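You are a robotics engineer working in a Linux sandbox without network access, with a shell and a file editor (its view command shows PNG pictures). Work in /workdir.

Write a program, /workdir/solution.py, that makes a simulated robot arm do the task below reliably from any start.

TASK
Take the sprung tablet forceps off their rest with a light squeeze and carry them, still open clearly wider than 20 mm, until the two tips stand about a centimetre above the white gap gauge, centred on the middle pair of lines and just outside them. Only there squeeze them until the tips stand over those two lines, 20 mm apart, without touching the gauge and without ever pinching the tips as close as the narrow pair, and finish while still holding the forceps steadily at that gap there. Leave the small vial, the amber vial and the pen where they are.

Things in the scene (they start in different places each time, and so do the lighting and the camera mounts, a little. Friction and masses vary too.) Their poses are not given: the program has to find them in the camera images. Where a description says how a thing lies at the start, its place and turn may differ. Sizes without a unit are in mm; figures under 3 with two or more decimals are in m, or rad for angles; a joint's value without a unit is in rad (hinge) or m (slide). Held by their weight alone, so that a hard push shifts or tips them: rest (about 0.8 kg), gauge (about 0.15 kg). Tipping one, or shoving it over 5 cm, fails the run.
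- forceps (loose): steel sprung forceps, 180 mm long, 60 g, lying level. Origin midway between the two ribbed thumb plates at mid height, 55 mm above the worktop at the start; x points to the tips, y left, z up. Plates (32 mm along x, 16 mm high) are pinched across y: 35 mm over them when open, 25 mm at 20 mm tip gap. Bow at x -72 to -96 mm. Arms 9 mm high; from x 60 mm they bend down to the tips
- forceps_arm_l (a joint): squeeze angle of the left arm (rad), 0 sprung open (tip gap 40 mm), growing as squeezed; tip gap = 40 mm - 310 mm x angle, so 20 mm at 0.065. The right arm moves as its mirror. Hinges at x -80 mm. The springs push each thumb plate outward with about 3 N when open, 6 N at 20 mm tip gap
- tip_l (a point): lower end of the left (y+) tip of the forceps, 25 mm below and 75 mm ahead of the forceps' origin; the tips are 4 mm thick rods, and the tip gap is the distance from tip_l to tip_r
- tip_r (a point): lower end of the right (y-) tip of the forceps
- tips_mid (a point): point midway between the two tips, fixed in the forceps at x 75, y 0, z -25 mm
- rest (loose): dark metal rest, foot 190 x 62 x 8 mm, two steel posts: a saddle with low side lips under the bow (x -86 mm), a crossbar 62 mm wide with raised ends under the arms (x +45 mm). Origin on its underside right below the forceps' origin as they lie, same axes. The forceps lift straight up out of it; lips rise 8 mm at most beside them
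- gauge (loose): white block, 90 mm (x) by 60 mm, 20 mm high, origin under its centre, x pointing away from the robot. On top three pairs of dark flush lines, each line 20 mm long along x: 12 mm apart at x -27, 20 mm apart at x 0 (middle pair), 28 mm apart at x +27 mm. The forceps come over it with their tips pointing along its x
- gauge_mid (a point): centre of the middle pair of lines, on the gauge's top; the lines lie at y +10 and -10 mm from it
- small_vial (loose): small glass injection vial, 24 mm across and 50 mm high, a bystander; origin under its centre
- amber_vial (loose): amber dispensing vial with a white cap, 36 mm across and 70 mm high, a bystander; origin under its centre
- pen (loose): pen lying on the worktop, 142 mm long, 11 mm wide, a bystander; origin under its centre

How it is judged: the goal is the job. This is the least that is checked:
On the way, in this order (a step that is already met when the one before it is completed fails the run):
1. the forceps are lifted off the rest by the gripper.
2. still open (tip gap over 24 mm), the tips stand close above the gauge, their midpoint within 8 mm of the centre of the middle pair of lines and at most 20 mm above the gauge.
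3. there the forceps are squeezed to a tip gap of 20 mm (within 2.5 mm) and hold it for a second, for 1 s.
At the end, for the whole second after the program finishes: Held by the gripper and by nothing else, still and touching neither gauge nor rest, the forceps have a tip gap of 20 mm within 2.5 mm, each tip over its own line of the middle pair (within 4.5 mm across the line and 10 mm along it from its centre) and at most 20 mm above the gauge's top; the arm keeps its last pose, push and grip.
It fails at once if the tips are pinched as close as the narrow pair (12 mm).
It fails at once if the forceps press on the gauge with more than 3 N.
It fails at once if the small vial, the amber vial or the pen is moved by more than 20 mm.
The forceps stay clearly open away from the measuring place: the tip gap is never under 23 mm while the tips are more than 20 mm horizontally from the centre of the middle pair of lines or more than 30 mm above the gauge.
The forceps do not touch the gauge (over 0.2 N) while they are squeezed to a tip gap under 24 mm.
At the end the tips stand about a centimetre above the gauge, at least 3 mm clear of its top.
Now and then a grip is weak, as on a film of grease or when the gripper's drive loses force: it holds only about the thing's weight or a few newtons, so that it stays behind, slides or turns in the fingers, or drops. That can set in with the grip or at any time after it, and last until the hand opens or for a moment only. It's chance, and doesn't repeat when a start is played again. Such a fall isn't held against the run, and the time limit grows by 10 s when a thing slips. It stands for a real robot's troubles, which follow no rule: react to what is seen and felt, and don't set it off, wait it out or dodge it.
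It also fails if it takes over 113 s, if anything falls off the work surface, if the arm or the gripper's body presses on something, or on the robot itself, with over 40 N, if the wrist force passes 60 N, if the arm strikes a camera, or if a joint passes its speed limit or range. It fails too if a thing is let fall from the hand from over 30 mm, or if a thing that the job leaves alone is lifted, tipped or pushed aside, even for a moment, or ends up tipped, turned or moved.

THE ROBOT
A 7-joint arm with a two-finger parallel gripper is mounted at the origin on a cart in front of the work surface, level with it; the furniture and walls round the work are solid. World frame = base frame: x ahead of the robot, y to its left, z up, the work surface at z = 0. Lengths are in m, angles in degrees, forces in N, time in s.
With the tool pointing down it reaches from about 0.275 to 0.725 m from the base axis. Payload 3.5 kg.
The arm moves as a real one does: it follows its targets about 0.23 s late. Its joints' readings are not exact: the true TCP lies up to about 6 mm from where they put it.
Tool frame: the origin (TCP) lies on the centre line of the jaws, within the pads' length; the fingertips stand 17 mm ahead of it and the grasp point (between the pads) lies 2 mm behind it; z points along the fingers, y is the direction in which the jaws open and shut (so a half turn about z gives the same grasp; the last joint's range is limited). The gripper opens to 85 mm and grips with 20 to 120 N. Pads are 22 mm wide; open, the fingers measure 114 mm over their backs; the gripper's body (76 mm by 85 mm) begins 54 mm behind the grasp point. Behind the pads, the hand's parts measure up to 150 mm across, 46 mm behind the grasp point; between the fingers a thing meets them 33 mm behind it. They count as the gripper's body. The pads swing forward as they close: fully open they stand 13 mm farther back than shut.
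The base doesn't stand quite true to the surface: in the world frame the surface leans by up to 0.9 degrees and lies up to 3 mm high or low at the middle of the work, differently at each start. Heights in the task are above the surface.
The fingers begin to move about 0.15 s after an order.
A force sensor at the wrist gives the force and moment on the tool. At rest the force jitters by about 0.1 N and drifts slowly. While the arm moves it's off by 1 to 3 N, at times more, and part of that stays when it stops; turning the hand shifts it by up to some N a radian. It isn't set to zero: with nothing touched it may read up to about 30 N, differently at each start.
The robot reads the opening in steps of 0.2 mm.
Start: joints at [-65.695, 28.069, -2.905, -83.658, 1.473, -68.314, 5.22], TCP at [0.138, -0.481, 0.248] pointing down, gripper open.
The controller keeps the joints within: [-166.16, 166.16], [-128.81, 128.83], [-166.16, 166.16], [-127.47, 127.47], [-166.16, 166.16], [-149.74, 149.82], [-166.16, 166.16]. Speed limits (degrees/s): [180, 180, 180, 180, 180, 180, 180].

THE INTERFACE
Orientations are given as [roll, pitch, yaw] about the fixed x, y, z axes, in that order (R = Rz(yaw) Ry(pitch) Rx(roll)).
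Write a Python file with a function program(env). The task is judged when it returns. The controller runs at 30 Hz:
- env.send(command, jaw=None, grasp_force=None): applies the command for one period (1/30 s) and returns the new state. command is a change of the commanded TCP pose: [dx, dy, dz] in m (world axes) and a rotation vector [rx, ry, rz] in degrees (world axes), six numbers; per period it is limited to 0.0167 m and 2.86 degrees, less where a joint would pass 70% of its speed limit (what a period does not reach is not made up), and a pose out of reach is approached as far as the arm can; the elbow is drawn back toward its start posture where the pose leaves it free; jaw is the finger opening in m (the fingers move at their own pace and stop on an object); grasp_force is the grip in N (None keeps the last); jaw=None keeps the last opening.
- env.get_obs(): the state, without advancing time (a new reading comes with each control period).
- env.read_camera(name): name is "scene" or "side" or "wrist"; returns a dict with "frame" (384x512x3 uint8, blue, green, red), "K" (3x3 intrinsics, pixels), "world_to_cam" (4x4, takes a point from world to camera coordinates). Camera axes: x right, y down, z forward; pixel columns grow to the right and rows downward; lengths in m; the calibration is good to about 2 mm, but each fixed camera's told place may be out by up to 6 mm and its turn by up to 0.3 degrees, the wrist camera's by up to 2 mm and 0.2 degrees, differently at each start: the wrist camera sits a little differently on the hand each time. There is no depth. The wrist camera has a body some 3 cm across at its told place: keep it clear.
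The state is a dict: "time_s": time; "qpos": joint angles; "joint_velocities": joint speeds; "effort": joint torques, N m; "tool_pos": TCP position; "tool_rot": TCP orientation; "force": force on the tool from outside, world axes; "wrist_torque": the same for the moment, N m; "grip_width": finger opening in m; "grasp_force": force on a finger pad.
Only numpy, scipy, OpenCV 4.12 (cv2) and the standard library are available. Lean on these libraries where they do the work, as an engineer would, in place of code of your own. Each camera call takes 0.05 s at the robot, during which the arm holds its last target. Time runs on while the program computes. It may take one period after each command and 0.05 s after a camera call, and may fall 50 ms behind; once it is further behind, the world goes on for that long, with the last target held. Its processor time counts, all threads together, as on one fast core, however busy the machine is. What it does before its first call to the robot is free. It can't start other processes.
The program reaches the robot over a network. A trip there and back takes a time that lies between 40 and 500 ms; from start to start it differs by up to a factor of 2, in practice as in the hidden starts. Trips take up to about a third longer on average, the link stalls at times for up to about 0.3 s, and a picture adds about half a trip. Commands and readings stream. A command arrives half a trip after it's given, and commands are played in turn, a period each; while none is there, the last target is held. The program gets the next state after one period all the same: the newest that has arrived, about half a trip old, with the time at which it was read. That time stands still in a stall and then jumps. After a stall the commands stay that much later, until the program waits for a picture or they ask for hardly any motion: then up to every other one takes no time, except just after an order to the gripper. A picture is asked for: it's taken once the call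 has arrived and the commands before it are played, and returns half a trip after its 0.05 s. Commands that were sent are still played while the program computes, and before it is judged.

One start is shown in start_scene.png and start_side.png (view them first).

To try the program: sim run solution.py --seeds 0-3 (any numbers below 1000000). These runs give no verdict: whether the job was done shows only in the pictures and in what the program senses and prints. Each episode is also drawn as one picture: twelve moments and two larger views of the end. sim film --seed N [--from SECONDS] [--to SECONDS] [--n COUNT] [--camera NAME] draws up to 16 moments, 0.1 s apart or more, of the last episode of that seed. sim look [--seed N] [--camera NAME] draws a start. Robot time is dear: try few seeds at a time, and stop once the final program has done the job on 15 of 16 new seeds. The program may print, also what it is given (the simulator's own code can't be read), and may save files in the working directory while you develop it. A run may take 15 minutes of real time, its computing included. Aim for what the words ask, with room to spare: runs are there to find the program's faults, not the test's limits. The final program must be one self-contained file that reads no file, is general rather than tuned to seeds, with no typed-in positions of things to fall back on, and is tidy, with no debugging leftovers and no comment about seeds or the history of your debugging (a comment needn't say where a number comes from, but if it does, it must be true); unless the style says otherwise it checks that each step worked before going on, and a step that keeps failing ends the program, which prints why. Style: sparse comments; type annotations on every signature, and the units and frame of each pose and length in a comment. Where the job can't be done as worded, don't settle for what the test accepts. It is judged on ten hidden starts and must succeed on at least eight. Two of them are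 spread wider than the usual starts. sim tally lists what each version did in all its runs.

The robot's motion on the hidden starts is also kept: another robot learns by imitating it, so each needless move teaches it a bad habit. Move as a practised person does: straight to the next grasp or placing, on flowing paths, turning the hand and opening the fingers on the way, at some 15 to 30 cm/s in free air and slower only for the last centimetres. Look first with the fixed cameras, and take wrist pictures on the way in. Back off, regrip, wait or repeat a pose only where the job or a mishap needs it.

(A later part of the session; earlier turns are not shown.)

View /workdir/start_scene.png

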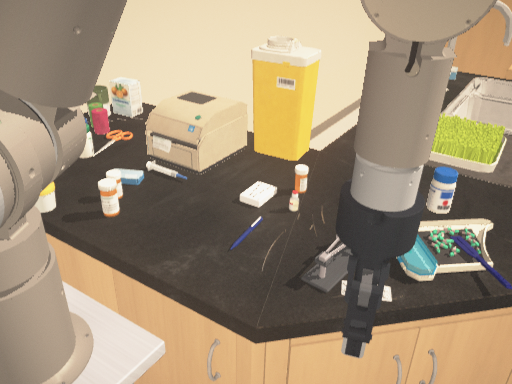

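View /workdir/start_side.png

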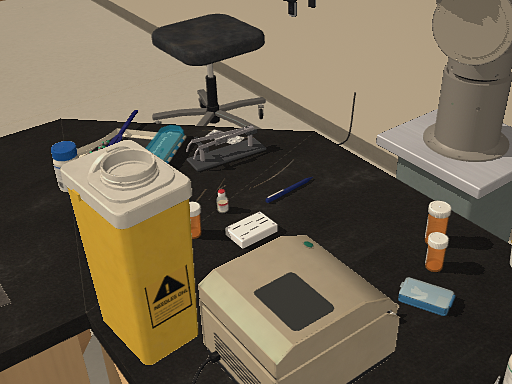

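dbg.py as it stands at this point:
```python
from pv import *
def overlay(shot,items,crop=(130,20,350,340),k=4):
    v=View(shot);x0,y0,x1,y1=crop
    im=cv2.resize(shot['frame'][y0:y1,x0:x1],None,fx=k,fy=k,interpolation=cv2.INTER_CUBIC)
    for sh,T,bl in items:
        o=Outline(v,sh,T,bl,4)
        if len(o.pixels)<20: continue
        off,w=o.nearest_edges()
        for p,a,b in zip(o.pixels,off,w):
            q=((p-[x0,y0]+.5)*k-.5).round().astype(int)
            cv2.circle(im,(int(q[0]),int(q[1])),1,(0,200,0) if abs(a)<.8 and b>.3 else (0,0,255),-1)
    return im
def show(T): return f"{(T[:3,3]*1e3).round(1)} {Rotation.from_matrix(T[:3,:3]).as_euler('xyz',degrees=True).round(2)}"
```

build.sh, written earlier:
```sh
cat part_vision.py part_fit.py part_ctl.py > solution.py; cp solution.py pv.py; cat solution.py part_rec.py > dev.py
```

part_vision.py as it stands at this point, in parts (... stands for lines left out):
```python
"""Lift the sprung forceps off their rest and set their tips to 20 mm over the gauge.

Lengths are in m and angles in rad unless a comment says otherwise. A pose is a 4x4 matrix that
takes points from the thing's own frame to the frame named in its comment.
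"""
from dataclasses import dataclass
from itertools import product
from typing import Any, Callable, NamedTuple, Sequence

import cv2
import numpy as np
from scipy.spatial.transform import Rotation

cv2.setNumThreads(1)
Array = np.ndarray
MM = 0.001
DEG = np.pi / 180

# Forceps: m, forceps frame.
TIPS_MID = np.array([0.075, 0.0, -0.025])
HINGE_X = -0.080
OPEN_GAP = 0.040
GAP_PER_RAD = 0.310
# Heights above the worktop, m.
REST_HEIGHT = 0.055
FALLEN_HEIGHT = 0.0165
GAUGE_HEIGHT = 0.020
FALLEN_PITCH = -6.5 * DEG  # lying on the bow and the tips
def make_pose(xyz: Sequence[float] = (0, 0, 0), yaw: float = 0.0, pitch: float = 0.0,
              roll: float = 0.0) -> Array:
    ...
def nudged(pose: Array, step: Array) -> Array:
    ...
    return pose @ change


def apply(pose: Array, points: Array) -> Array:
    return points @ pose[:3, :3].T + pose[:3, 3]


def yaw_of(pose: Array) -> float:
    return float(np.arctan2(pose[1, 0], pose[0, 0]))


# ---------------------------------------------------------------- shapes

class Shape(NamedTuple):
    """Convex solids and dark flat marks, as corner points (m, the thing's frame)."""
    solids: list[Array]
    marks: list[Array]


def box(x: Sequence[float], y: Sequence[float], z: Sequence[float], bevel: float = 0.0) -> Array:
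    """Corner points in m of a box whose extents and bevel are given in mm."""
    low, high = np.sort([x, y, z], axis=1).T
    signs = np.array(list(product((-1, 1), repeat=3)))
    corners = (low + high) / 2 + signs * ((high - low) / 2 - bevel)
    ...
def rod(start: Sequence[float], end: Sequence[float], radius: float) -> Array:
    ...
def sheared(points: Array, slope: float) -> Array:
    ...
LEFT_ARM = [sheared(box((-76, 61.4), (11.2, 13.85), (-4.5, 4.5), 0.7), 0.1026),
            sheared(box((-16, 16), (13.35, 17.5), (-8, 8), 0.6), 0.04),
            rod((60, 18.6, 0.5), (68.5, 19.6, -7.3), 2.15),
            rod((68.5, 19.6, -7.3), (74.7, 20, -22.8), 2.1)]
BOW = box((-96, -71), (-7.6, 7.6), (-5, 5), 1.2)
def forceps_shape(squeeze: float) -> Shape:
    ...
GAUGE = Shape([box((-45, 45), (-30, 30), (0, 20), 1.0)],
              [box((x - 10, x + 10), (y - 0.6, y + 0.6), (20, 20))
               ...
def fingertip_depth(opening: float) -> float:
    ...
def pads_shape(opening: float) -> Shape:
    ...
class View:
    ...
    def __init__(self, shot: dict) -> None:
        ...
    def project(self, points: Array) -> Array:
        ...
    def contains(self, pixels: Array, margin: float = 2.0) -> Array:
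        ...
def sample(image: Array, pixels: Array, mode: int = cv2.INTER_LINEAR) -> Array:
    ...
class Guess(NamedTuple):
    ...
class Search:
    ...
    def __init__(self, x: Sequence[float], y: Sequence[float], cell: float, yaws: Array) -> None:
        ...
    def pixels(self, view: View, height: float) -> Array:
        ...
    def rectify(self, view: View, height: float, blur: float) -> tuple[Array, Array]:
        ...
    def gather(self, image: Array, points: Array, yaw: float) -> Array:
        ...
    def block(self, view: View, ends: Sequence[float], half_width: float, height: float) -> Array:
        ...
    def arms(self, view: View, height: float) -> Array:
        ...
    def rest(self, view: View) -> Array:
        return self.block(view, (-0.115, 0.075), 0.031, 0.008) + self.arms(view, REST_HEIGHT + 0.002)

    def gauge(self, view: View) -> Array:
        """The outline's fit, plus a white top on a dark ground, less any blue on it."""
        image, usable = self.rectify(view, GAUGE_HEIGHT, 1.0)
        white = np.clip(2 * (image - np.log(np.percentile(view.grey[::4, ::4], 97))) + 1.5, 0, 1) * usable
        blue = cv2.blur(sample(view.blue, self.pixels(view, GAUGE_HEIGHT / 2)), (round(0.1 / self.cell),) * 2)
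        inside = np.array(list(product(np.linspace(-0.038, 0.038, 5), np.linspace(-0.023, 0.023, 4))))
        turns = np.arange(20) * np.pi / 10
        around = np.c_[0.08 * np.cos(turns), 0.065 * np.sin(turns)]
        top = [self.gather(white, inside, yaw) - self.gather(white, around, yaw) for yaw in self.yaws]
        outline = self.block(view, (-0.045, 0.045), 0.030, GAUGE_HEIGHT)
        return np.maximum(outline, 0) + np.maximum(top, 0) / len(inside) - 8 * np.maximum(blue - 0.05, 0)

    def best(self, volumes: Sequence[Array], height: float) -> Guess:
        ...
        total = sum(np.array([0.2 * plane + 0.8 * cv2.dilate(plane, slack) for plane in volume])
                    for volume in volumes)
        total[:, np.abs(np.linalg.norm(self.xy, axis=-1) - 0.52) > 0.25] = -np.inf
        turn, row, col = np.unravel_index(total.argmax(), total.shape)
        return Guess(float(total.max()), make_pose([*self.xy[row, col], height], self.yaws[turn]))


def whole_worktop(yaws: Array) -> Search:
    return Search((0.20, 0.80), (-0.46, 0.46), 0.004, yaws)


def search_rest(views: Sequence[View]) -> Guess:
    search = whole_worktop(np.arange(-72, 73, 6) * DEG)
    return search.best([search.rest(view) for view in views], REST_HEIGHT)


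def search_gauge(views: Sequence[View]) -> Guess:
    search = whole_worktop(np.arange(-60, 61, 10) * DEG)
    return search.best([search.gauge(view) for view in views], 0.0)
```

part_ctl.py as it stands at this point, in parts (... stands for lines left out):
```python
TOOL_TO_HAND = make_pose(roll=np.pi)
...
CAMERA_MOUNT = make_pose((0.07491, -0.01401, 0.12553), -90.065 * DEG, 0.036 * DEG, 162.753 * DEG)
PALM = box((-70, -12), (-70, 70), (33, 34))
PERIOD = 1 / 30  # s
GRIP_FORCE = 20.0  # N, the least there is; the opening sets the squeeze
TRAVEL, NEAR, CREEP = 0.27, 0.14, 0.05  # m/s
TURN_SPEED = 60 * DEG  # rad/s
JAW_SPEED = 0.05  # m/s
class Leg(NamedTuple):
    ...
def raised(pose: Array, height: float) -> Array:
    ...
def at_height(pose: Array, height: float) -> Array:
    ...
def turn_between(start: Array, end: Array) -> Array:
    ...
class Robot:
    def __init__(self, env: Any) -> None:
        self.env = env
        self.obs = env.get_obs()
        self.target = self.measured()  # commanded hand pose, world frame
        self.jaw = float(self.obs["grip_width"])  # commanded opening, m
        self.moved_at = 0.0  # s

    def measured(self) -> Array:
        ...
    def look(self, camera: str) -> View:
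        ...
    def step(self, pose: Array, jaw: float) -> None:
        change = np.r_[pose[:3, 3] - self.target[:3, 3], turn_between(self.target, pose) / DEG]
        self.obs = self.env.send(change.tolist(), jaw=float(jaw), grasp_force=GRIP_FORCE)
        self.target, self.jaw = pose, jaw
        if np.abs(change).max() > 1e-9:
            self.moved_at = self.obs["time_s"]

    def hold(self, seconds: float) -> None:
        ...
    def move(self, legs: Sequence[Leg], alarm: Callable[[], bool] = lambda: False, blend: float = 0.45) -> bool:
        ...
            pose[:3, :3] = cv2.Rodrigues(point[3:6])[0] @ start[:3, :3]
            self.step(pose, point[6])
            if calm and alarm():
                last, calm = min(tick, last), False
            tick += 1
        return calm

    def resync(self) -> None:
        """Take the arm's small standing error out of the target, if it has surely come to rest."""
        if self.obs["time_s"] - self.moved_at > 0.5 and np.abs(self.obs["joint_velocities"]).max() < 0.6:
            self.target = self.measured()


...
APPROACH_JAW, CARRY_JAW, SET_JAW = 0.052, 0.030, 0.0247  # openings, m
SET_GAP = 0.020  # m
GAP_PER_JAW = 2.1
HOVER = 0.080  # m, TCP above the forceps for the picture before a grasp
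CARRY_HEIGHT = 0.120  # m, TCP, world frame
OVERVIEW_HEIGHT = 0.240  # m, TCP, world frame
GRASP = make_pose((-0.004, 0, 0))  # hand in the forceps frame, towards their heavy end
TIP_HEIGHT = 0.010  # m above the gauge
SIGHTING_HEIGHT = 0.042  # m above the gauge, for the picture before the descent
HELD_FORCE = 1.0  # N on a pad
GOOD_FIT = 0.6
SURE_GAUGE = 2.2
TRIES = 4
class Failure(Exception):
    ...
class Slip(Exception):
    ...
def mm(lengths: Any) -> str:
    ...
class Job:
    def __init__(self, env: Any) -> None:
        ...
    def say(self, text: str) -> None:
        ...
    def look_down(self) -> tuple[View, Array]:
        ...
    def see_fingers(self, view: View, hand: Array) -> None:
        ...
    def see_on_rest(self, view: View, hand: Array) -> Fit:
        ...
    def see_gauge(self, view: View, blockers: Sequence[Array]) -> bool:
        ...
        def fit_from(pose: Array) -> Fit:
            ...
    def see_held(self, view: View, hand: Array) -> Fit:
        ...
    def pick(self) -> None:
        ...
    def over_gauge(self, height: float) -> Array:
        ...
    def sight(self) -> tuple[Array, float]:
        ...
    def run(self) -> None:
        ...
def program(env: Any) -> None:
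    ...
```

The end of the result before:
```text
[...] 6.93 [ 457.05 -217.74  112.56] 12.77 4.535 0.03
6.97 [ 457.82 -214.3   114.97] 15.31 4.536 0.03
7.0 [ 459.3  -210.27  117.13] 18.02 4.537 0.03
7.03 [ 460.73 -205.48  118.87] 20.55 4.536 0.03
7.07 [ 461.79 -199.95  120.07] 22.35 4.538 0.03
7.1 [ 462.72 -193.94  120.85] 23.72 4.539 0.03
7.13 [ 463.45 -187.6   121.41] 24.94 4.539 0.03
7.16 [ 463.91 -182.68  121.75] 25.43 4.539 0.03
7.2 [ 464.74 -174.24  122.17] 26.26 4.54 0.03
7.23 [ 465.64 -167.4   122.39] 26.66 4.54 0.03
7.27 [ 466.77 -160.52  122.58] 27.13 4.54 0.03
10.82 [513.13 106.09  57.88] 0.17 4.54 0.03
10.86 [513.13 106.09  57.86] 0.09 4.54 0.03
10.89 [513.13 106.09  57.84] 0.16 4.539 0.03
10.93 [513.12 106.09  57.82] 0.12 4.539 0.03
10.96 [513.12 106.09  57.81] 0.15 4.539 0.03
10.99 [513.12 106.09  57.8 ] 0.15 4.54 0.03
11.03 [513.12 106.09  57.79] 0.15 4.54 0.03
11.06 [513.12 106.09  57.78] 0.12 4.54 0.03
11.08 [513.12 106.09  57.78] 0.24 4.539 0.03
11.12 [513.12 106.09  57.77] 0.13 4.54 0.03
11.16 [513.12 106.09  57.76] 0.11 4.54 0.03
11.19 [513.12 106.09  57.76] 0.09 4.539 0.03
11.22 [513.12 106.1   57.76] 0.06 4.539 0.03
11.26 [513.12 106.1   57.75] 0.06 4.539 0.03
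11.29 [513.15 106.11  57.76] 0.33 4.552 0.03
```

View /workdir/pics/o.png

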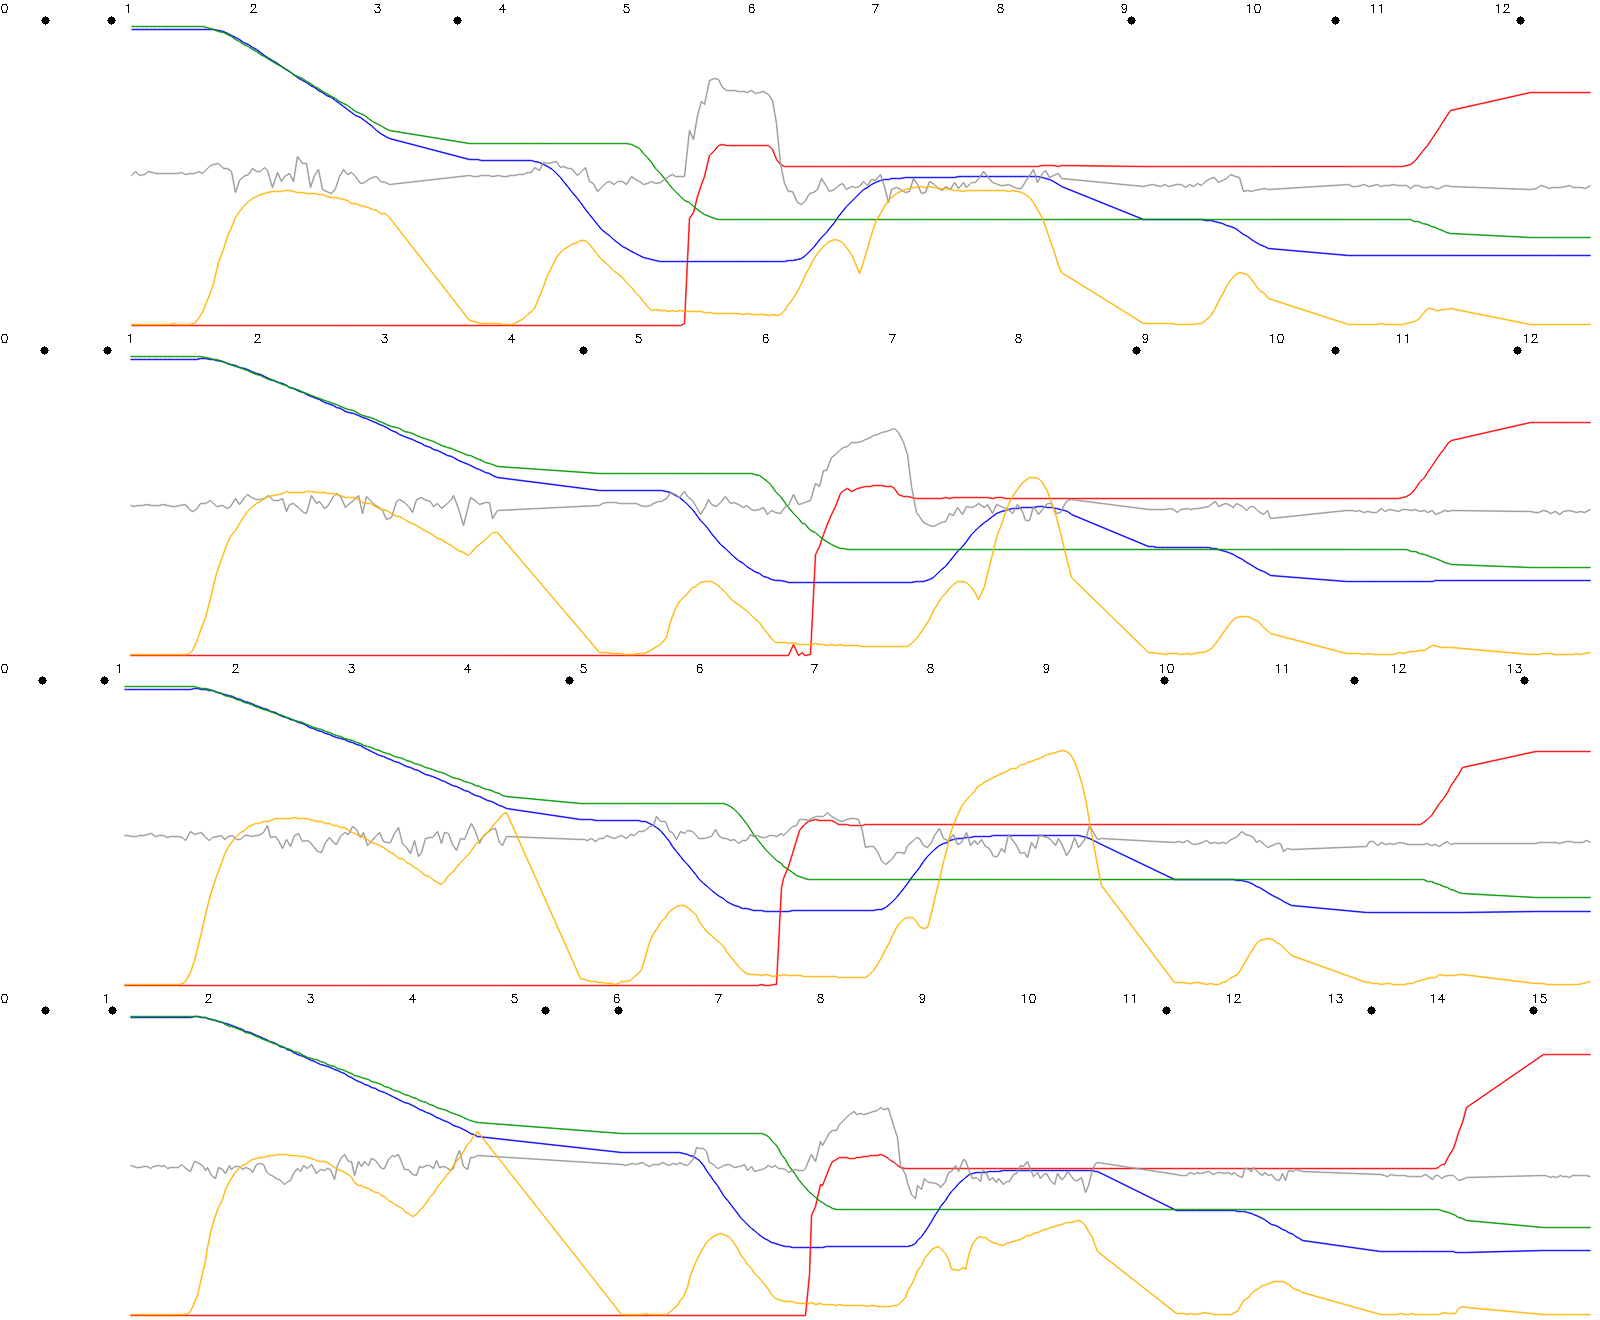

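```bash
cd /workdir; cat > t_real.py <<'E'
import pickle,sys
from dbg import *
np.set_printoptions(suppress=True,precision=2)
for i in sys.argv[1:]:
    l,p=pickle.load(open(f'data/r{i}.pkl','rb'));V=[View(c) for c in p if c['name']!='wrist']
    for fn in(search_rest,search_gauge):
        print(i,fn.__name__,' | '.join(f"{g.score:.2f} {g.pose[:2,3]*1e3} {yaw_of(g.pose)/DEG:.0f}" for g in [fn([v]) for v in V]+[fn(V[:2])]+([fn(V[1:3])] if len(V)>2 else [])))
E
python t_real.py 0 1 2 3
```

```text
0 search_rest 1.06 [ 456. -220.] -6 | 0.86 [ 456. -220.] -6 | 1.92 [ 456. -220.] -6
0 search_gauge 1.74 [580.  92.] -10 | 1.09 [624. 228.] 0 | 2.60 [584.  92.] -10
1 search_rest 1.09 [560.   0.] -24 | 0.78 [560.  -8.] -18 | 1.66 [560.  -4.] -24
1 search_gauge 1.68 [ 604. -144.] -10 | 1.59 [ 604. -148.] -10 | 3.24 [ 604. -144.] -10
2 search_rest 0.82 [620.  96.] -24 | 0.86 [604.  92.] -18 | 1.51 [616.  92.] -18
2 search_gauge 1.69 [ 504. -144.] 10 | 1.85 [ 496. -140.] 10 | 3.52 [ 500. -140.] 10
3 search_rest 1.00 [636. 104.] 6 | 0.59 [692.  80.] -6 | 0.98 [636. 100.] 6 | 1.54 [644. 104.] 6 | 1.51 [640. 104.] 6
3 search_gauge 1.18 [ 560. -236.] 30 | 1.60 [ 620. -220.] -20 | 1.82 [ 596. -236.] -20 | 1.95 [ 592. -220.] 20 | 2.24 [ 616. -220.] -20
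```

```bash
cd /workdir; cat > t_tune.py <<'E'
import pickle,sys
from dbg import *
from multiprocessing import Pool
L=pickle.load(open('data/looks.pkl','rb'))
def pert(c,r):
    T=np.linalg.inv(c['world_to_cam']);u=lambda:(lambda v:v/np.linalg.norm(v))(r.normal(size=3))
    return dict(c,world_to_cam=np.linalg.inv(nudged(T,np.r_[u()*.006,u()*.3*DEG])))
def fuse(s,vols,k,pw,mix=.15):
    sl=cv2.getStructuringElement(cv2.MORPH_ELLIPSE,(k,k));tot=0
    for v in vols:
        v=np.maximum(v,0)**pw;d=np.array([cv2.dilate(p,sl) for p in v]);d2=d.copy();d2[1:]=np.maximum(d2[1:],.9*d[:-1]);d2[:-1]=np.maximum(d2[:-1],.9*d[1:]);tot=tot+d2*(1-mix)+mix*v
    tot[:,np.abs(np.linalg.norm(s.xy,axis=-1)-.52)>.25]=0
    return tot.max(0)
def one(i):
    d=L[i];V=[View(d[n]) for n in('scene','side')];r0=search_rest(V).pose[:2,3];g0=search_gauge(V).pose[:2,3]
    if i==49:g0=np.array([.54,-.31])
    if i==50:g0=np.array([.66,-.27])
    out={}
    for rep in range(2):
        r=np.random.default_rng(i*9+rep);V=[View(pert(d[n],r)) for n in('scene','side')]
        s=whole_worktop(np.arange(-72,73,6)*DEG);B=[np.maximum(s.block(v,(-.115,.075),.031,.008),0) for v in V];A=[s.arms(v,.057) for v in V]
        near=np.linalg.norm(s.xy-r0,axis=-1)
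        for nm,vol in(('sum',[a+b for a,b in zip(A,B)]),('geo',[2*np.sqrt(a*b) for a,b in zip(A,B)]),('sum2',[1.3*a+.7*b for a,b in zip(A,B)])):
            for k in(3,7,9):
                for pw in(1,2):
                    t=fuse(s,vol,k,pw);out.setdefault((nm,k,pw),[]).append((t[near<.035].max()**(1/pw),t[near>.07].max()**(1/pw)))
        s=whole_worktop(np.arange(-60,61,10)*DEG);vol=[s.gauge(v) for v in V];near=np.linalg.norm(s.xy-g0,axis=-1)
        for k in(3,7,9):
            for pw in(1,2):
                t=fuse(s,vol,k,pw);out.setdefault(('gauge',k,pw),[]).append((t[near<.035].max()**(1/pw),t[near>.07].max()**(1/pw)))
    return out
R=Pool(4).map(one,range(64))
for k in R[0]:
    a=np.array([x for r in R for x in r[k]]);q=a[:,0]/a[:,1]
    print(k,np.sort(q)[:8].round(2),np.median(q).round(2),np.argsort(q)[:5]//2,'true',np.percentile(a[:,0],[0,5,20,50]).round(2),'false',np.percentile(a[:,1],[50,95,100]).round(2))
E
OMP_NUM_THREADS=1 python t_tune.py
```

```text
('sum', 3, 1) [1.03 1.08 1.13 1.16 1.18 1.21 1.24 1.27] 1.73 [53  0 37 55 28] true [0.97 1.25 1.37 1.68] false [0.96 1.16 1.28]
('sum', 3, 2) [1.16 1.16 1.22 1.23 1.27 1.28 1.31 1.33] 1.73 [42  0 42 10 55] true [0.85 0.98 1.07 1.21] false [0.71 0.82 0.91]
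('sum', 7, 1) [1.14 1.16 1.25 1.27 1.34 1.38 1.41 1.41] 1.75 [ 0 53 53 37  0] true [1.11 1.43 1.55 1.77] false [1.02 1.22 1.36]
('sum', 7, 2) [1.22 1.27 1.29 1.34 1.36 1.37 1.38 1.4 ] 1.73 [ 0 53 42 37  0] true [0.87 1.05 1.17 1.28] false [0.74 0.88 0.96]
('sum', 9, 1) [1.16 1.17 1.24 1.34 1.34 1.34 1.34 1.38] 1.71 [53  0 53 37 42] true [1.2  1.45 1.62 1.78] false [1.05 1.27 1.42]
('sum', 9, 2) [1.23 1.27 1.31 1.31 1.36 1.37 1.38 1.39] 1.7 [ 0 53 42 42  0] true [0.92 1.06 1.19 1.29] false [0.77 0.92 1.01]
('geo', 3, 1) [0.93 0.96 1.07 1.18 1.23 1.28 1.28 1.29] 1.78 [53 53 37  0  3] true [0.92 1.17 1.31 1.62] false [0.89 1.1  1.21]
('geo', 3, 2) [1.14 1.17 1.25 1.28 1.29 1.32 1.34 1.34] 1.79 [42 42  0 53 53] true [0.85 0.92 1.04 1.18] false [0.66 0.79 0.86]
('geo', 7, 1) [1.03 1.12 1.23 1.24 1.32 1.33 1.38 1.42] 1.82 [53 53  0 37 43] true [1.07 1.31 1.49 1.72] false [0.94 1.18 1.31]
('geo', 7, 2) [1.22 1.23 1.27 1.3  1.31 1.33 1.35 1.39] 1.78 [53 42 42  0 53] true [0.87 0.97 1.13 1.25] false [0.7  0.85 0.93]
('geo', 9, 1) [1.05 1.12 1.27 1.32 1.34 1.37 1.38 1.4 ] 1.78 [53 53  0 43 37] true [1.13 1.33 1.57 1.75] false [0.97 1.23 1.38]
('geo', 9, 2) [1.22 1.25 1.28 1.31 1.33 1.33 1.37 1.41] 1.74 [53 42 42 53 43] true [0.91 0.99 1.15 1.26] false [0.73 0.91 0.99]
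('sum2', 3, 1) [1.11 1.26 1.32 1.32 1.37 1.38 1.39 1.39] 1.89 [37  5 53  5  0] true [0.99 1.3  1.44 1.77] false [0.93 1.11 1.28]
('sum2', 3, 2) [1.23 1.3  1.32 1.33 1.36 1.38 1.41 1.42] 1.84 [42 42 11 37  5] true [0.86 1.03 1.14 1.28] false [0.7  0.81 0.92]
('sum2', 7, 1) [1.29 1.37 1.49 1.52 1.53 1.53 1.54 1.55] 1.85 [37  0 53  5 23] true [1.16 1.5  1.67 1.88] false [0.99 1.22 1.32]
('sum2', 7, 2) [1.34 1.37 1.44 1.51 1.52 1.52 1.54 1.54] 1.83 [ 0 37 42 42 58] true [0.89 1.14 1.22 1.36] false [0.74 0.88 0.96]
('sum2', 9, 1) [1.33 1.39 1.44 1.48 1.49 1.49 1.52 1.52] 1.83 [37  0  5 53 40] true [1.22 1.52 1.71 1.9 ] false [1.03 1.26 1.4 ]
('sum2', 9, 2) [1.34 1.42 1.44 1.45 1.46 1.49 1.51 1.52] 1.8 [ 0 37  5 42  0] true [0.93 1.14 1.25 1.37] false [0.76 0.9  1.  ]
('gauge', 3, 1) [0.67 0.7  1.02 1.07 1.16 1.16 1.18 1.26] 2.1 [50 50 49 49 48] true [1.18 1.83 2.47 2.98] false [1.43 1.66 1.86]
('gauge', 3, 2) [0.84 0.89 1.16 1.17 1.29 1.35 1.37 1.5 ] 1.92 [50 50 48 48 49] true [1.12 1.69 1.88 2.14] false [1.11 1.22 1.34]
('gauge', 7, 1) [0.68 0.69 0.97 1.02 1.15 1.18 1.21 1.26] 2.12 [50 50 49 49 46] true [1.19 1.92 2.59 3.27] false [1.5  1.7  1.86]
('gauge', 7, 2) [0.85 0.87 1.19 1.22 1.27 1.33 1.46 1.47] 2.01 [50 50 48 48 49] true [1.12 1.69 1.92 2.33] false [1.14 1.23 1.34]
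('gauge', 9, 1) [0.69 0.71 0.98 1.04 1.14 1.17 1.21 1.25] 2.11 [50 50 49 49 46] true [1.25 1.93 2.66 3.31] false [1.53 1.71 1.86]
('gauge', 9, 2) [0.85 0.86 1.17 1.22 1.27 1.31 1.45 1.47] 2.02 [50 50 48 48 49] true [1.12 1.69 1.95 2.36] false [1.14 1.24 1.34]
```

```bash
cd /workdir; python - <<'E'
s=open('part_vision.py').read()
s=s.replace('''        return self.block(view, (-0.115, 0.075), 0.031, 0.008) + self.arms(view, REST_HEIGHT + 0.002)
''','''        foot = np.maximum(self.block(view, (-0.115, 0.075), 0.031, 0.008), 0)
        return 0.7 * foot + 1.3 * self.arms(view, REST_HEIGHT + 0.002)
''')
s=s.replace('''        return np.maximum(outline, 0) + np.maximum(top, 0) / len(inside) - 8 * np.maximum(blue - 0.05, 0)
''','''        scores = np.maximum(outline, 0) + np.maximum(top, 0) / len(inside) - 8 * np.maximum(blue - 0.05, 0)
        return np.maximum(scores, 0)
''')
i=s.index('    def best(');j=s.index('def whole_worktop')
s=s[:i]+'''    def best(self, scores: Array, height: float) -> Guess:
        """The best pose, at the world height (m), by one view's scores."""
        turn, row, col = np.unravel_index(scores.argmax(), scores.shape)
        return Guess(float(scores.max()), make_pose([*self.xy[row, col], height], self.yaws[turn]))

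    def agreed(self, volumes: Sequence[Array], height: float) -> Guess:
        """The best pose in the arm's reach by several views, whose calibrations disagree a little."""
        slack = cv2.getStructuringElement(cv2.MORPH_ELLIPSE, (9, 9))
        total = 0
        for volume in volumes:
            loose = np.array([cv2.dilate(plane, slack) for plane in volume])
            total += 0.15 * volume ** 2 + 0.85 * maximum_filter1d(loose, 3, axis=0) ** 2
        in_reach = np.abs(np.linalg.norm(self.xy, axis=-1) - 0.52) < 0.25
        rough = self.best(np.sqrt(total) * in_reach, height)
        near = np.linalg.norm(self.xy - rough.pose[:2, 3], axis=-1) < 0.02
        near = near & (np.abs(self.yaws - yaw_of(rough.pose)) < 13 * DEG)[:, None, None]
        votes = [self.best(volume * near, height) for volume in volumes]
        mean = np.average([[*vote.pose[:3, 3], yaw_of(vote.pose)] for vote in votes], axis=0,
                          weights=[vote.score ** 4 + 1e-9 for vote in votes])
        return Guess(rough.score, make_pose(mean[:3], mean[3]))


'''+s[j:]
s=s.replace("search.best([search.rest(view) for","search.agreed([search.rest(view) for").replace("search.best([search.gauge(view) for","search.agreed([search.gauge(view) for")
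s=s.replace("from scipy.spatial","from scipy.ndimage import maximum_filter1d\nfrom scipy.spatial").replace("from dataclasses import dataclass\n","")
s=s.replace('''def yaw_of(pose: Array) -> float:
    return float(np.arctan2(pose[1, 0], pose[0, 0]))
''','''def yaw_of(pose: Array) -> float:
    return float(np.arctan2(pose[1, 0], pose[0, 0]))


def pitch_of(pose: Array) -> float:
    """Positive when the pose's x axis points down."""
    return float(np.arctan2(-pose[2, 0], np.hypot(pose[0, 0], pose[1, 0])))


def levelled(pose: Array) -> Array:
    return make_pose(pose[:3, 3], yaw_of(pose))
''')
open('part_vision.py','w').write(s)
s=open('part_ctl.py').read()
i=s.index('    def resync(')
s=s[:i]+'''    def settle(self) -> None:
        """After a picture: let the arm come to rest, and count the next move from where it stands."""
        for _ in range(30):
            before = self.obs
            self.hold(PERIOD)
            drift = np.linalg.norm(np.subtract(self.obs["tool_pos"], before["tool_pos"]))
            if drift < 0.005 * (self.obs["time_s"] - before["time_s"]):
                self.target = self.measured()
                return


# ---------------------------------------------------------------- the job

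APPROACH_JAW, TOUCH_JAW, CARRY_JAW, SET_JAW = 0.052, 0.036, 0.030, 0.0247  # openings, m
SET_GAP = 0.020  # m
GAP_PER_JAW = 2.0
HOVER = 0.080  # m, TCP above the forceps for the picture before a grasp
CARRY_HEIGHT = 0.115  # m, TCP, world frame
SEARCH_HEIGHT = 0.200  # m, TCP, world frame
OVERVIEW = make_pose((0.52, 0.0, 0.30))  # hand above the middle of its reach: m, world frame
GRASP_X = -0.004  # m, forceps frame: towards their heavy end
FINGERTIP_FLOOR = 0.004  # m above the worktop
TIPS_GOAL = np.array([0, 0, GAUGE_HEIGHT + 0.010])  # m, gauge frame
TIPS_TOLERANCE = np.array([0.004, 0.002, 0.003])  # m, gauge frame
GAP_TOLERANCE = 0.0008  # m
HELD_FORCE = 1.0  # N on a pad
SLIP_FORCE = 0.2  # N, change on a pad
GOOD_FIT, CLEAR_FIT = 0.6, 0.72
SURE_GAUGE = 1.7
TRIES = 4


class Failure(Exception):
    """The job can't go on."""


class Slip(Exception):
    """The forceps have left the fingers, or no longer sit well in them."""


def mm(lengths: Any) -> str:
    return " ".join(f"{length / MM:.1f}" for length in np.atleast_1d(lengths))


def best_fit(fits: Iterable[Fit]) -> Fit:
    return max(fits, key=lambda fit: fit.support)


class Job:
    def __init__(self, env: Any) -> None:
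        self.robot = Robot(env)
        self.side = self.robot.look("side")
        fixed = [self.side, self.robot.look("scene")]
        self.rest = search_rest(fixed).pose  # of the forceps as they lie on it, world frame
        self.rest_seen = False
        self.gauge = search_gauge(fixed)
        self.last_seen = self.rest  # where the forceps should be, world frame
        self.fingers = np.eye(4)  # where the wrist camera sees the fingers, hand frame
        self.held = np.eye(4)  # the forceps, hand frame
        self.pad_force: float | None = None  # N, with the forceps hanging steadily in the fingers
        self.slips = 0  # in the present grip

    def say(self, text: str) -> None:
        print(f"{self.robot.obs['time_s']:5.1f} s  {text}")

    # ---- seeing

    def look_down(self) -> tuple[View, Array]:
        """A wrist picture, and the hand's world pose when it was taken."""
        view = self.robot.look("wrist")
        return view, view.pose @ np.linalg.inv(CAMERA_MOUNT)

    def see_fingers(self, view: View, hand: Array) -> None:
        pads = pads_shape(self.robot.jaw)
        fit = fit_shape(view, lambda _: pads, hand, spread_of((1.5, 1.5, 1.5), (0.1, 0.1, 0.1)))
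        if fit.support > CLEAR_FIT:
            self.fingers = make_pose((np.linalg.inv(hand) @ fit.pose)[:3, 3])

    def see_lying(self, view: View, hand: Array) -> Fit:
        """The forceps on their rest or, once they have been taken off it, wherever they fell."""
        def fit_from(pose: Array, shift: Sequence[float], turn: Sequence[float]) -> Fit:
            return fit_shape(view, forceps_shape, pose, spread_of(shift, turn, 0.001), blockers=[apply(hand, PALM)])

        search = search_near(self.rest, 0.18, 20 * DEG)
        resting = fit_from(search.best(search.rest(view), REST_HEIGHT).pose, (3, 2, 4), (0.6, 0.6, 2))
        if not self.rest_seen or resting.support > CLEAR_FIT:
            if resting.support > GOOD_FIT:
                self.rest, self.rest_seen = levelled(resting.pose), True
            return resting
        ground = self.rest[2, 3] - REST_HEIGHT
        search = search_near(hand, hand[2, 3] + 0.08, np.pi)
        guesses = [search.best(search.arms(view, ground + height + 0.003), ground + height).pose
                   for height in (FALLEN_HEIGHT, 0.035, REST_HEIGHT)]
        flat = fit_from(guesses[0] @ make_pose(pitch=FALLEN_PITCH), (3, 2, 3), (0.7, 0.7, 2))
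        propped = best_fit(fit_from(guess @ make_pose(pitch=pitch * DEG), (4, 3, 8), (6, 5, 2))
                           for guess in guesses for pitch in (-20, -10, 0, 10, 20))
        return propped if propped.support > flat.support + 0.04 else flat

    def see_gauge(self, view: View, blockers: Sequence[Array]) -> bool:
        """Refine the gauge's pose if the picture shows it."""
        if not view.contains(view.project(apply(self.gauge.pose, TIPS_GOAL)), 25):
            return False
        search = search_near(self.gauge.pose, 0.13, 28 * DEG)
        guess = search.best(search.gauge(view), 0.0).pose
        fit = fit_shape(view, lambda _: GAUGE, guess, spread_of((2, 2, 4), (0.5, 0.5, 3)), blockers=blockers)
        if fit.support > CLEAR_FIT:
            self.gauge = Guess(np.inf, fit.pose)
        return fit.support > CLEAR_FIT

    def see_held(self, view: View, hand: Array, slipped: bool) -> Fit:
        squeeze = (OPEN_GAP - SET_GAP - GAP_PER_JAW * (self.robot.jaw - SET_JAW)) / GAP_PER_RAD

        def fit_from(pose: Array, shift: Sequence[float], pitch: float) -> Fit:
            spread = spread_of(shift, (0.7, pitch, 0.7), 0.006)
            return fit_shape(view, forceps_shape, pose, spread, squeeze, [apply(hand, PALM)])

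        fit = fit_from(hand @ self.held, (2, 1, 2), 1.5)
        if fit.support > CLEAR_FIT and not slipped:
            return fit
        moved = best_fit(fit_from(hand @ self.fingers @ make_pose((x, 0, -0.004), pitch=pitch * DEG), (5, 1, 6), 4)
                         for x in (-0.004, 0.010) for pitch in range(-64, 57, 8))
        moved = best_fit([moved, fit_from(moved.pose, (2, 1, 3), 2)])
        return moved if moved.support > fit.support + 0.02 else fit

    # ---- feeling

    def holding(self) -> bool:
        return self.robot.obs["grasp_force"] > HELD_FORCE

    def grip_changed(self) -> bool:
        """Whether the pads feel the forceps move; notes where the hand last had them."""
        if not self.holding():
            return True
        force, hand = self.robot.obs["grasp_force"], self.robot.measured()
        self.last_seen = at_height(levelled(hand), REST_HEIGHT)
        if self.pad_force is None and hand[2, 3] > self.lift_off:
            self.pad_force = force
        return self.pad_force is not None and abs(force - self.pad_force) > SLIP_FORCE

    def check_grip(self) -> tuple[View, Fit]:
        """Measure how the forceps sit in the fingers; raises Slip if they need a new grip."""
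        view, hand = self.look_down()
        slipped = self.grip_changed()
        if not self.holding():
            raise Slip("the forceps have left the fingers")
        self.pad_force = self.robot.obs["grasp_force"]
        fit = self.see_held(view, hand, slipped)
        if fit.support < GOOD_FIT:
            raise Slip("the forceps are not to be seen where the fingers should hold them")
        held = np.linalg.inv(hand) @ fit.pose
        self.slips += int(np.linalg.norm(apply(held, TIPS_MID) - apply(self.held, TIPS_MID)) > 0.005)
        self.held = held
        seat = np.abs(held[:3, 3] - self.fingers[:3, 3] - [-GRASP_X, 0, 0])
        if self.slips > 1 or abs(pitch_of(held)) > 9 * DEG or seat.max() > 0.008:
            raise Slip(f"the forceps sit at {mm(held[:3, 3])} mm, pitched {pitch_of(held) / DEG:.0f} degrees")
        return view, fit

    # ---- acting

    def travel(self, goal: Array, jaw: float | None = None) -> None:
        """Take the empty hand to a world pose in free air: up first if it is low, and round the base."""
        here = self.robot.target
        legs = [Leg(at_height(here, CARRY_HEIGHT), NEAR, jaw)] if here[2, 3] < CARRY_HEIGHT - 0.01 else []
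        middle = make_pose((here[:3, 3] + goal[:3, 3]) / 2, (yaw_of(here) + yaw_of(goal)) / 2)
        radius = np.linalg.norm(middle[:2, 3])
        if radius < 0.34:
            middle[:2, 3] *= 0.34 / radius
            legs.append(Leg(middle, TRAVEL))
        self.robot.move(legs + [Leg(goal, TRAVEL, jaw)])

    def find_forceps(self) -> Array:
        """Hover over the forceps and give their world pose."""
        hover = at_height(levelled(self.last_seen), max(self.last_seen[2, 3] + HOVER, CARRY_HEIGHT))
        wider = [at_height(hover, SEARCH_HEIGHT) @ make_pose((-0.03, 0, 0)), OVERVIEW]
        if not self.rest_seen:
            wider.pop(0)
        elif np.linalg.norm((hover - self.rest)[:2, 3]) > 0.03:
            hover = wider.pop(0)
        for _ in range(6):
            self.travel(hover, APPROACH_JAW)
            view, hand = self.look_down()
            self.see_fingers(view, hand)
            if hover is OVERVIEW and not self.rest_seen:
                self.rest = search_rest([view, self.side, self.robot.look("scene")]).pose
            fit = self.see_lying(view, hand)
            if not self.see_gauge(view, [apply(hand, PALM)]) and self.gauge.score < SURE_GAUGE:
                self.gauge = search_gauge([self.side, self.robot.look("scene")])
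            self.robot.settle()
            self.say(f"forceps at {mm(fit.pose[:3, 3])} mm, yaw {yaw_of(fit.pose) / DEG:.0f}, "
                     f"pitch {pitch_of(fit.pose) / DEG:.0f} degrees, fit {fit.support:.2f}")
            if fit.support > GOOD_FIT:
                offset = np.linalg.inv(hand) @ fit.pose
                if np.linalg.norm(offset[:2, 3]) < 0.045 and offset[2, 3] > -0.13 and abs(yaw_of(offset)) < 25 * DEG:
                    return fit.pose
                if abs(yaw_of(fit.pose) - np.arctan2(fit.pose[1, 3], fit.pose[0, 3])) > 150 * DEG:
                    raise Failure("the forceps point at the robot, farther round than the wrist turns")
                hover = at_height(levelled(fit.pose), max(fit.pose[2, 3] + HOVER, CARRY_HEIGHT))
            elif wider:
                hover = wider.pop(0)
            else:
                break
        raise Failure("the forceps are not to be found lying the right way up")

    def pick(self) -> None:
        robot = self.robot
        forceps = self.find_forceps()
        pitch = np.clip(pitch_of(forceps), -15 * DEG, 15 * DEG)
        pads = make_pose(apply(forceps, np.array([GRASP_X, 0, 0])), yaw_of(forceps), pitch)
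        lowest = self.rest[2, 3] - REST_HEIGHT + FINGERTIP_FLOOR + fingertip_depth(TOUCH_JAW)
        grasp = at_height(pads, max(pads[2, 3], lowest)) @ np.linalg.inv(self.fingers)
        swing = fingertip_depth(CARRY_JAW) - fingertip_depth(TOUCH_JAW)
        robot.move([Leg(raised(grasp, 0.028), NEAR), Leg(grasp, 0.08), Leg(grasp, CREEP, TOUCH_JAW),
                    Leg(raised(grasp, swing), CREEP, CARRY_JAW, 0.2)], blend=0.3)
        for _ in range(45):
            if robot.obs["grip_width"] < CARRY_JAW + 0.002:
                break
            robot.hold(PERIOD)
        self.held, self.last_seen = np.linalg.inv(grasp) @ forceps, forceps
        self.pad_force, self.slips, self.lift_off = None, 0, grasp[2, 3] + 0.010
        if robot.obs["grip_width"] > CARRY_JAW + 0.002 or not self.holding():
            raise Slip("the fingers did not close on the thumb plates")

    def over_gauge(self) -> Array:
        """The upright hand's world pose that brings the tips to their goal."""
        hand = make_pose(yaw=yaw_of(self.gauge.pose) - yaw_of(self.held))
        hand[:3, 3] = apply(self.gauge.pose, TIPS_GOAL) - apply(hand @ self.held, TIPS_MID)
        return hand

    def carry(self) -> None:
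        """Lift the forceps and bring them above the gauge, stopping to look if they are felt to move."""
        for _ in range(TRIES):
            legs = [Leg(at_height(levelled(self.robot.target), CARRY_HEIGHT), NEAR),
                    Leg(at_height(self.over_gauge(), CARRY_HEIGHT), TRAVEL)]
            if self.robot.move(legs, self.grip_changed):
                return
            if not self.holding():
                raise Slip("the forceps have left the fingers")
            self.check_grip()
        raise Slip("the forceps keep moving in the fingers")

    def sight(self) -> tuple[Array, float] | None:
        """The tips' offset from their goal (m, gauge frame) and their gap (m); None if the gauge is not seen."""
        view, fit = self.check_grip()
        blockers = [apply(fit.pose, part) for part in forceps_shape(fit.squeeze).solids]
        seen = self.see_gauge(view, blockers)
        self.robot.settle()
        if not seen:
            return None
        tips = apply(np.linalg.inv(self.gauge.pose) @ fit.pose, TIPS_MID)
        gap = OPEN_GAP - GAP_PER_RAD * fit.squeeze
        self.say(f"tips at {mm(tips - [0, 0, GAUGE_HEIGHT])} mm from the middle lines' centre, gap {mm(gap)} mm, "
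                 f"pitch {pitch_of(self.held) / DEG:.0f} degrees, fit {fit.support:.2f}, "
                 f"{self.robot.obs['grasp_force']:.2f} N on the pads")
        return tips - TIPS_GOAL, gap

    def lower(self) -> None:
        """Bring the open tips down to their goal."""
        robot = self.robot
        if self.sight() is None:
            robot.move([Leg(OVERVIEW, NEAR)], self.grip_changed)
            self.gauge = search_gauge([self.check_grip()[0], self.side, robot.look("scene")])
            robot.move([Leg(at_height(self.over_gauge(), CARRY_HEIGHT), NEAR)], self.grip_changed)
            if self.sight() is None:
                raise Failure("the gauge is not to be found")
        for _ in range(TRIES):
            goal = self.over_gauge()
            drop = robot.target[2, 3] - goal[2, 3]
            legs = [Leg(raised(goal, min(0.6 * drop, 0.035)), NEAR), Leg(raised(goal, 0.012), 0.09)]
            robot.move(legs * int(drop > 0.02) + [Leg(goal, CREEP)], self.grip_changed, blend=0.3)
            robot.hold(0.2)
            seen = self.sight()
            if seen is not None and np.all(np.abs(seen[0]) < 1.5 * TIPS_TOLERANCE):
                return
        raise Failure("the open tips will not stand over the middle lines")

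    def squeeze(self) -> None:
        """Close the tips to the set gap, and see them stay there for over a second."""
        robot = self.robot
        jaw, steady_since = SET_JAW, None
        for _ in range(3 * TRIES):
            if steady_since is None:
                robot.move([Leg(self.over_gauge(), CREEP, jaw, 0.35)], blend=0.2)
                robot.hold(0.25)
                self.pad_force = None
                self.lift_off = np.inf
            else:
                robot.hold(0.6)
            seen = self.sight()
            if seen is None:
                raise Failure("the gauge is no longer to be seen")
            offset, gap = seen
            if np.any(np.abs(offset) > 3 * TIPS_TOLERANCE):
                raise Slip("the tips have left their place over the lines")
            if np.any(np.abs(offset) > TIPS_TOLERANCE) or abs(gap - SET_GAP) > GAP_TOLERANCE:
                jaw = np.clip(jaw + (SET_GAP - gap) / GAP_PER_JAW, SET_JAW - 0.0015, SET_JAW + 0.002)
                steady_since = None
            elif steady_since is None:
                steady_since = robot.obs["time_s"]
            elif robot.obs["time_s"] - steady_since > 0.75 and not self.grip_changed():
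                return
        raise Failure("the tips will not stay at the set gap over the middle lines")

    def put_back(self) -> None:
        """Lay badly held forceps on their rest: their low end first, then rolling them level about it."""
        robot = self.robot

        def lowered(share: float) -> Array:
            pitch = pitch_of(self.held)
            pivot = BOW_HEEL if pitch < 0 else CROSSBAR
            forceps = self.rest @ make_pose(pivot) @ make_pose(pitch=share * pitch) @ make_pose(-pivot)
            return make_pose(forceps[:3, 3], yaw_of(self.rest) - yaw_of(self.held)) @ make_pose(-self.held[:3, 3])

        def lost() -> bool:
            return self.grip_changed() and not self.holding()

        robot.move([Leg(robot.target, CREEP, CARRY_JAW)], blend=0.1)
        height = max(CARRY_HEIGHT, lowered(1)[2, 3] + 0.03)
        legs = [Leg(at_height(robot.target, height), NEAR), Leg(at_height(lowered(1), height), NEAR)]
        if not robot.move(legs, lost):
            return
        view, hand = self.look_down()
        if lost():
            return
        fit = self.see_held(view, hand, slipped=True)
        if fit.support < GOOD_FIT:
            raise Failure("the fingers hold something, but the forceps are not to be seen in them")
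        self.held = np.linalg.inv(hand) @ fit.pose
        robot.settle()
        robot.move([Leg(raised(lowered(1), 0.015), 0.09)]
                   + [Leg(raised(lowered(share), 0.001), CREEP) for share in np.linspace(1, 0, 5)], blend=0.3)
        robot.hold(0.2)
        self.last_seen = self.rest

    def run(self) -> None:
        for _ in range(TRIES):
            try:
                self.pick()
                self.carry()
                self.lower()
                self.squeeze()
                self.say("done")
                return
            except Slip as slip:
                self.say(f"slip: {slip}")
                if self.holding() and self.pad_force is not None:
                    self.put_back()
                if self.holding():
                    self.robot.move([Leg(self.robot.target, CREEP, APPROACH_JAW)], blend=0.1)
        raise Failure(f"the forceps slipped in {TRIES} grips")


def program(env: Any) -> None:
    try:
        Job(env).run()
    except Failure as reason:
        print(f"Stopped: {reason}")
'''
s=s.replace("        self.moved_at = 0.0  # s\n","").replace('''        if np.abs(change).max() > 1e-9:
            self.moved_at = self.obs["time_s"]
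''','')
s=s.replace("        self.slips = 0  # in","        self.lift_off = np.inf  # m, world frame: the TCP height from which they hang freely\n        self.slips = 0  # in")
open('part_ctl.py','w').write(s)
s=open('part_vision.py').read()
s=s.replace("Callable, NamedTuple","Callable, Iterable, NamedTuple").replace("HINGE_X = -0.080\n","BOW_HEEL = np.array([-0.092, 0.0, -0.005])\nCROSSBAR = np.array([0.045, 0.0, -0.0045])  # where the arms lie on the rest\nHINGE_X = -0.080\n")
open('part_vision.py','w').write(s)
E
bash build.sh; python t_real.py 0 1 2 3; sim run dev.py --seeds 5-8
```

```text
0 search_rest 1.13 [ 456. -220.] -6 | 0.89 [ 456. -216.] -6 | 1.44 [ 456.   -218.91] -6
0 search_gauge 1.74 [580.  92.] -10 | 1.09 [624. 228.] 0 | 1.96 [580.59  92.  ] -11
1 search_rest 1.09 [560.   0.] -24 | 0.77 [560.  -8.] -18 | 1.30 [560.    -1.58] -23
1 search_gauge 1.68 [ 604. -144.] -10 | 1.59 [ 604. -148.] -10 | 2.30 [ 604.   -145.78] -10
2 search_rest 0.74 [620.  96.] -18 | 0.96 [608.  88.] -18 | 1.18 [611.12  90.08] -18
2 search_gauge 1.69 [ 504. -144.] 10 | 1.85 [ 496. -140.] 10 | 2.50 [ 499.3  -141.65] 10
3 search_rest 1.01 [636. 100.] 6 | 0.66 [ 484. -324.] -48 | 1.02 [636. 100.] 6 | 1.20 [637.21 100.61] 6 | 1.20 [637.17 100.59] 6
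3 search_gauge 1.18 [ 560. -236.] 30 | 1.60 [ 620. -220.] -20 | 1.82 [ 596. -236.] -20 | 1.74 [ 617.25 -221.18] -20 | 2.28 [ 604.91 -230.06] -20
seed 5: ran (15.99 s, 0.58 s of it while the program computed)
  peaks (forces smoothed over 0.04 s; joint_speed as a share of its limit): {'wrist_N': 7.12, 'joint_speed': 0.24}
  printed:
      4.4 s  forceps at 574.8 -265.1 51.6 mm, yaw 5, pitch -1 degrees, fit 0.80
      9.4 s  tips at 3.5 -4.7 73.3 mm from the middle lines' centre, gap 30.8 mm, pitch -1 degrees, fit 0.89, 4.08 N on the pads
     11.4 s  tips at -1.0 0.5 9.7 mm from the middle lines' centre, gap 30.6 mm, pitch -2 degrees, fit 0.89, 4.08 N on the pads
     12.9 s  tips at -0.8 -0.7 9.8 mm from the middle lines' centre, gap 20.5 mm, pitch -3 degrees, fit 0.86, 7.26 N on the pads
     14.3 s  tips at 0.0 -0.2 11.7 mm from the middle lines' centre, gap 20.4 mm, pitch -3 degrees, fit 0.85, 7.26 N on the pads
     14.3 s  done
    saved 4
seed 6: ran (15.59 s, 0.56 s of it while the program computed)
  peaks (forces smoothed over 0.04 s; joint_speed as a share of its limit): {'wrist_N': 4.8, 'joint_speed': 0.19}
  printed:
      4.9 s  forceps at 552.0 63.4 60.4 mm, yaw -11, pitch 0 degrees, fit 0.83
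      9.4 s  tips at 2.5 13.2 72.0 mm from the middle lines' centre, gap 30.8 mm, pitch -2 degrees, fit 0.89, 4.14 N on the pads
     11.2 s  tips at -0.3 -0.3 9.6 mm from the middle lines' centre, gap 30.6 mm, pitch -2 degrees, fit 0.91, 4.14 N on the pads
     12.7 s  tips at 0.8 0.1 11.0 mm from the middle lines' centre, gap 20.2 mm, pitch -3 degrees, fit 0.88, 7.30 N on the pads
     14.0 s  tips at 0.5 0.1 11.1 mm from the middle lines' centre, gap 20.3 mm, pitch -3 degrees, fit 0.90, 7.30 N on the pads
     14.0 s  done
    saved 5
seed 7: ran (16.97 s, 0.62 s of it while the program computed)
  peaks (forces smoothed over 0.04 s; joint_speed as a share of its limit): {'wrist_N': 3.53, 'joint_speed': 0.24}
  printed:
      4.9 s  forceps at 576.3 -203.1 55.3 mm, yaw -10, pitch -0 degrees, fit 0.77
      9.6 s  tips at 7.0 -11.1 75.4 mm from the middle lines' centre, gap 30.8 mm, pitch -2 degrees, fit 0.86, 4.15 N on the pads
     11.9 s  tips at -1.2 1.1 10.4 mm from the middle lines' centre, gap 30.6 mm, pitch -2 degrees, fit 0.85, 4.16 N on the pads
     13.7 s  tips at -0.4 0.1 10.0 mm from the middle lines' centre, gap 20.3 mm, pitch -3 degrees, fit 0.86, 7.36 N on the pads
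     15.2 s  tips at -0.4 0.0 10.3 mm from the middle lines' centre, gap 20.2 mm, pitch -3 degrees, fit 0.86, 7.36 N on the pads
     15.2 s  done
    saved 6
seed 8: ran (17.91 s, 0.5 s of it while the program computed)
  peaks (forces smoothed over 0.04 s; joint_speed as a share of its limit): {'wrist_N': 5.94, 'joint_speed': 0.18}
  printed:
      5.5 s  forceps at 577.6 86.8 56.5 mm, yaw 14, pitch -0 degrees, fit 0.79
     10.8 s  tips at 3.4 17.4 72.2 mm from the middle lines' centre, gap 30.5 mm, pitch -1 degrees, fit 0.91, 4.10 N on the pads
     12.9 s  tips at 0.0 -1.4 11.0 mm from the middle lines' centre, gap 30.5 mm, pitch -1 degrees, fit 0.90, 4.10 N on the pads
     14.6 s  tips at -0.6 -0.1 11.1 mm from the middle lines' centre, gap 20.2 mm, pitch -3 degrees, fit 0.86, 7.09 N on the pads
     16.1 s  tips at -0.8 -0.0 11.5 mm from the middle lines' centre, gap 20.2 mm, pitch -3 degrees, fit 0.87, 7.09 N on the pads
     16.1 s  done
    saved 7
seed 5 drawn, picture: /workdir/pics/film_12_5.png
seed 6 drawn, picture: /workdir/pics/film_12_6.png
seed 7 drawn, picture: /workdir/pics/film_12_7.png
seed 8 drawn, picture: /workdir/pics/film_12_8.png
4 run
```

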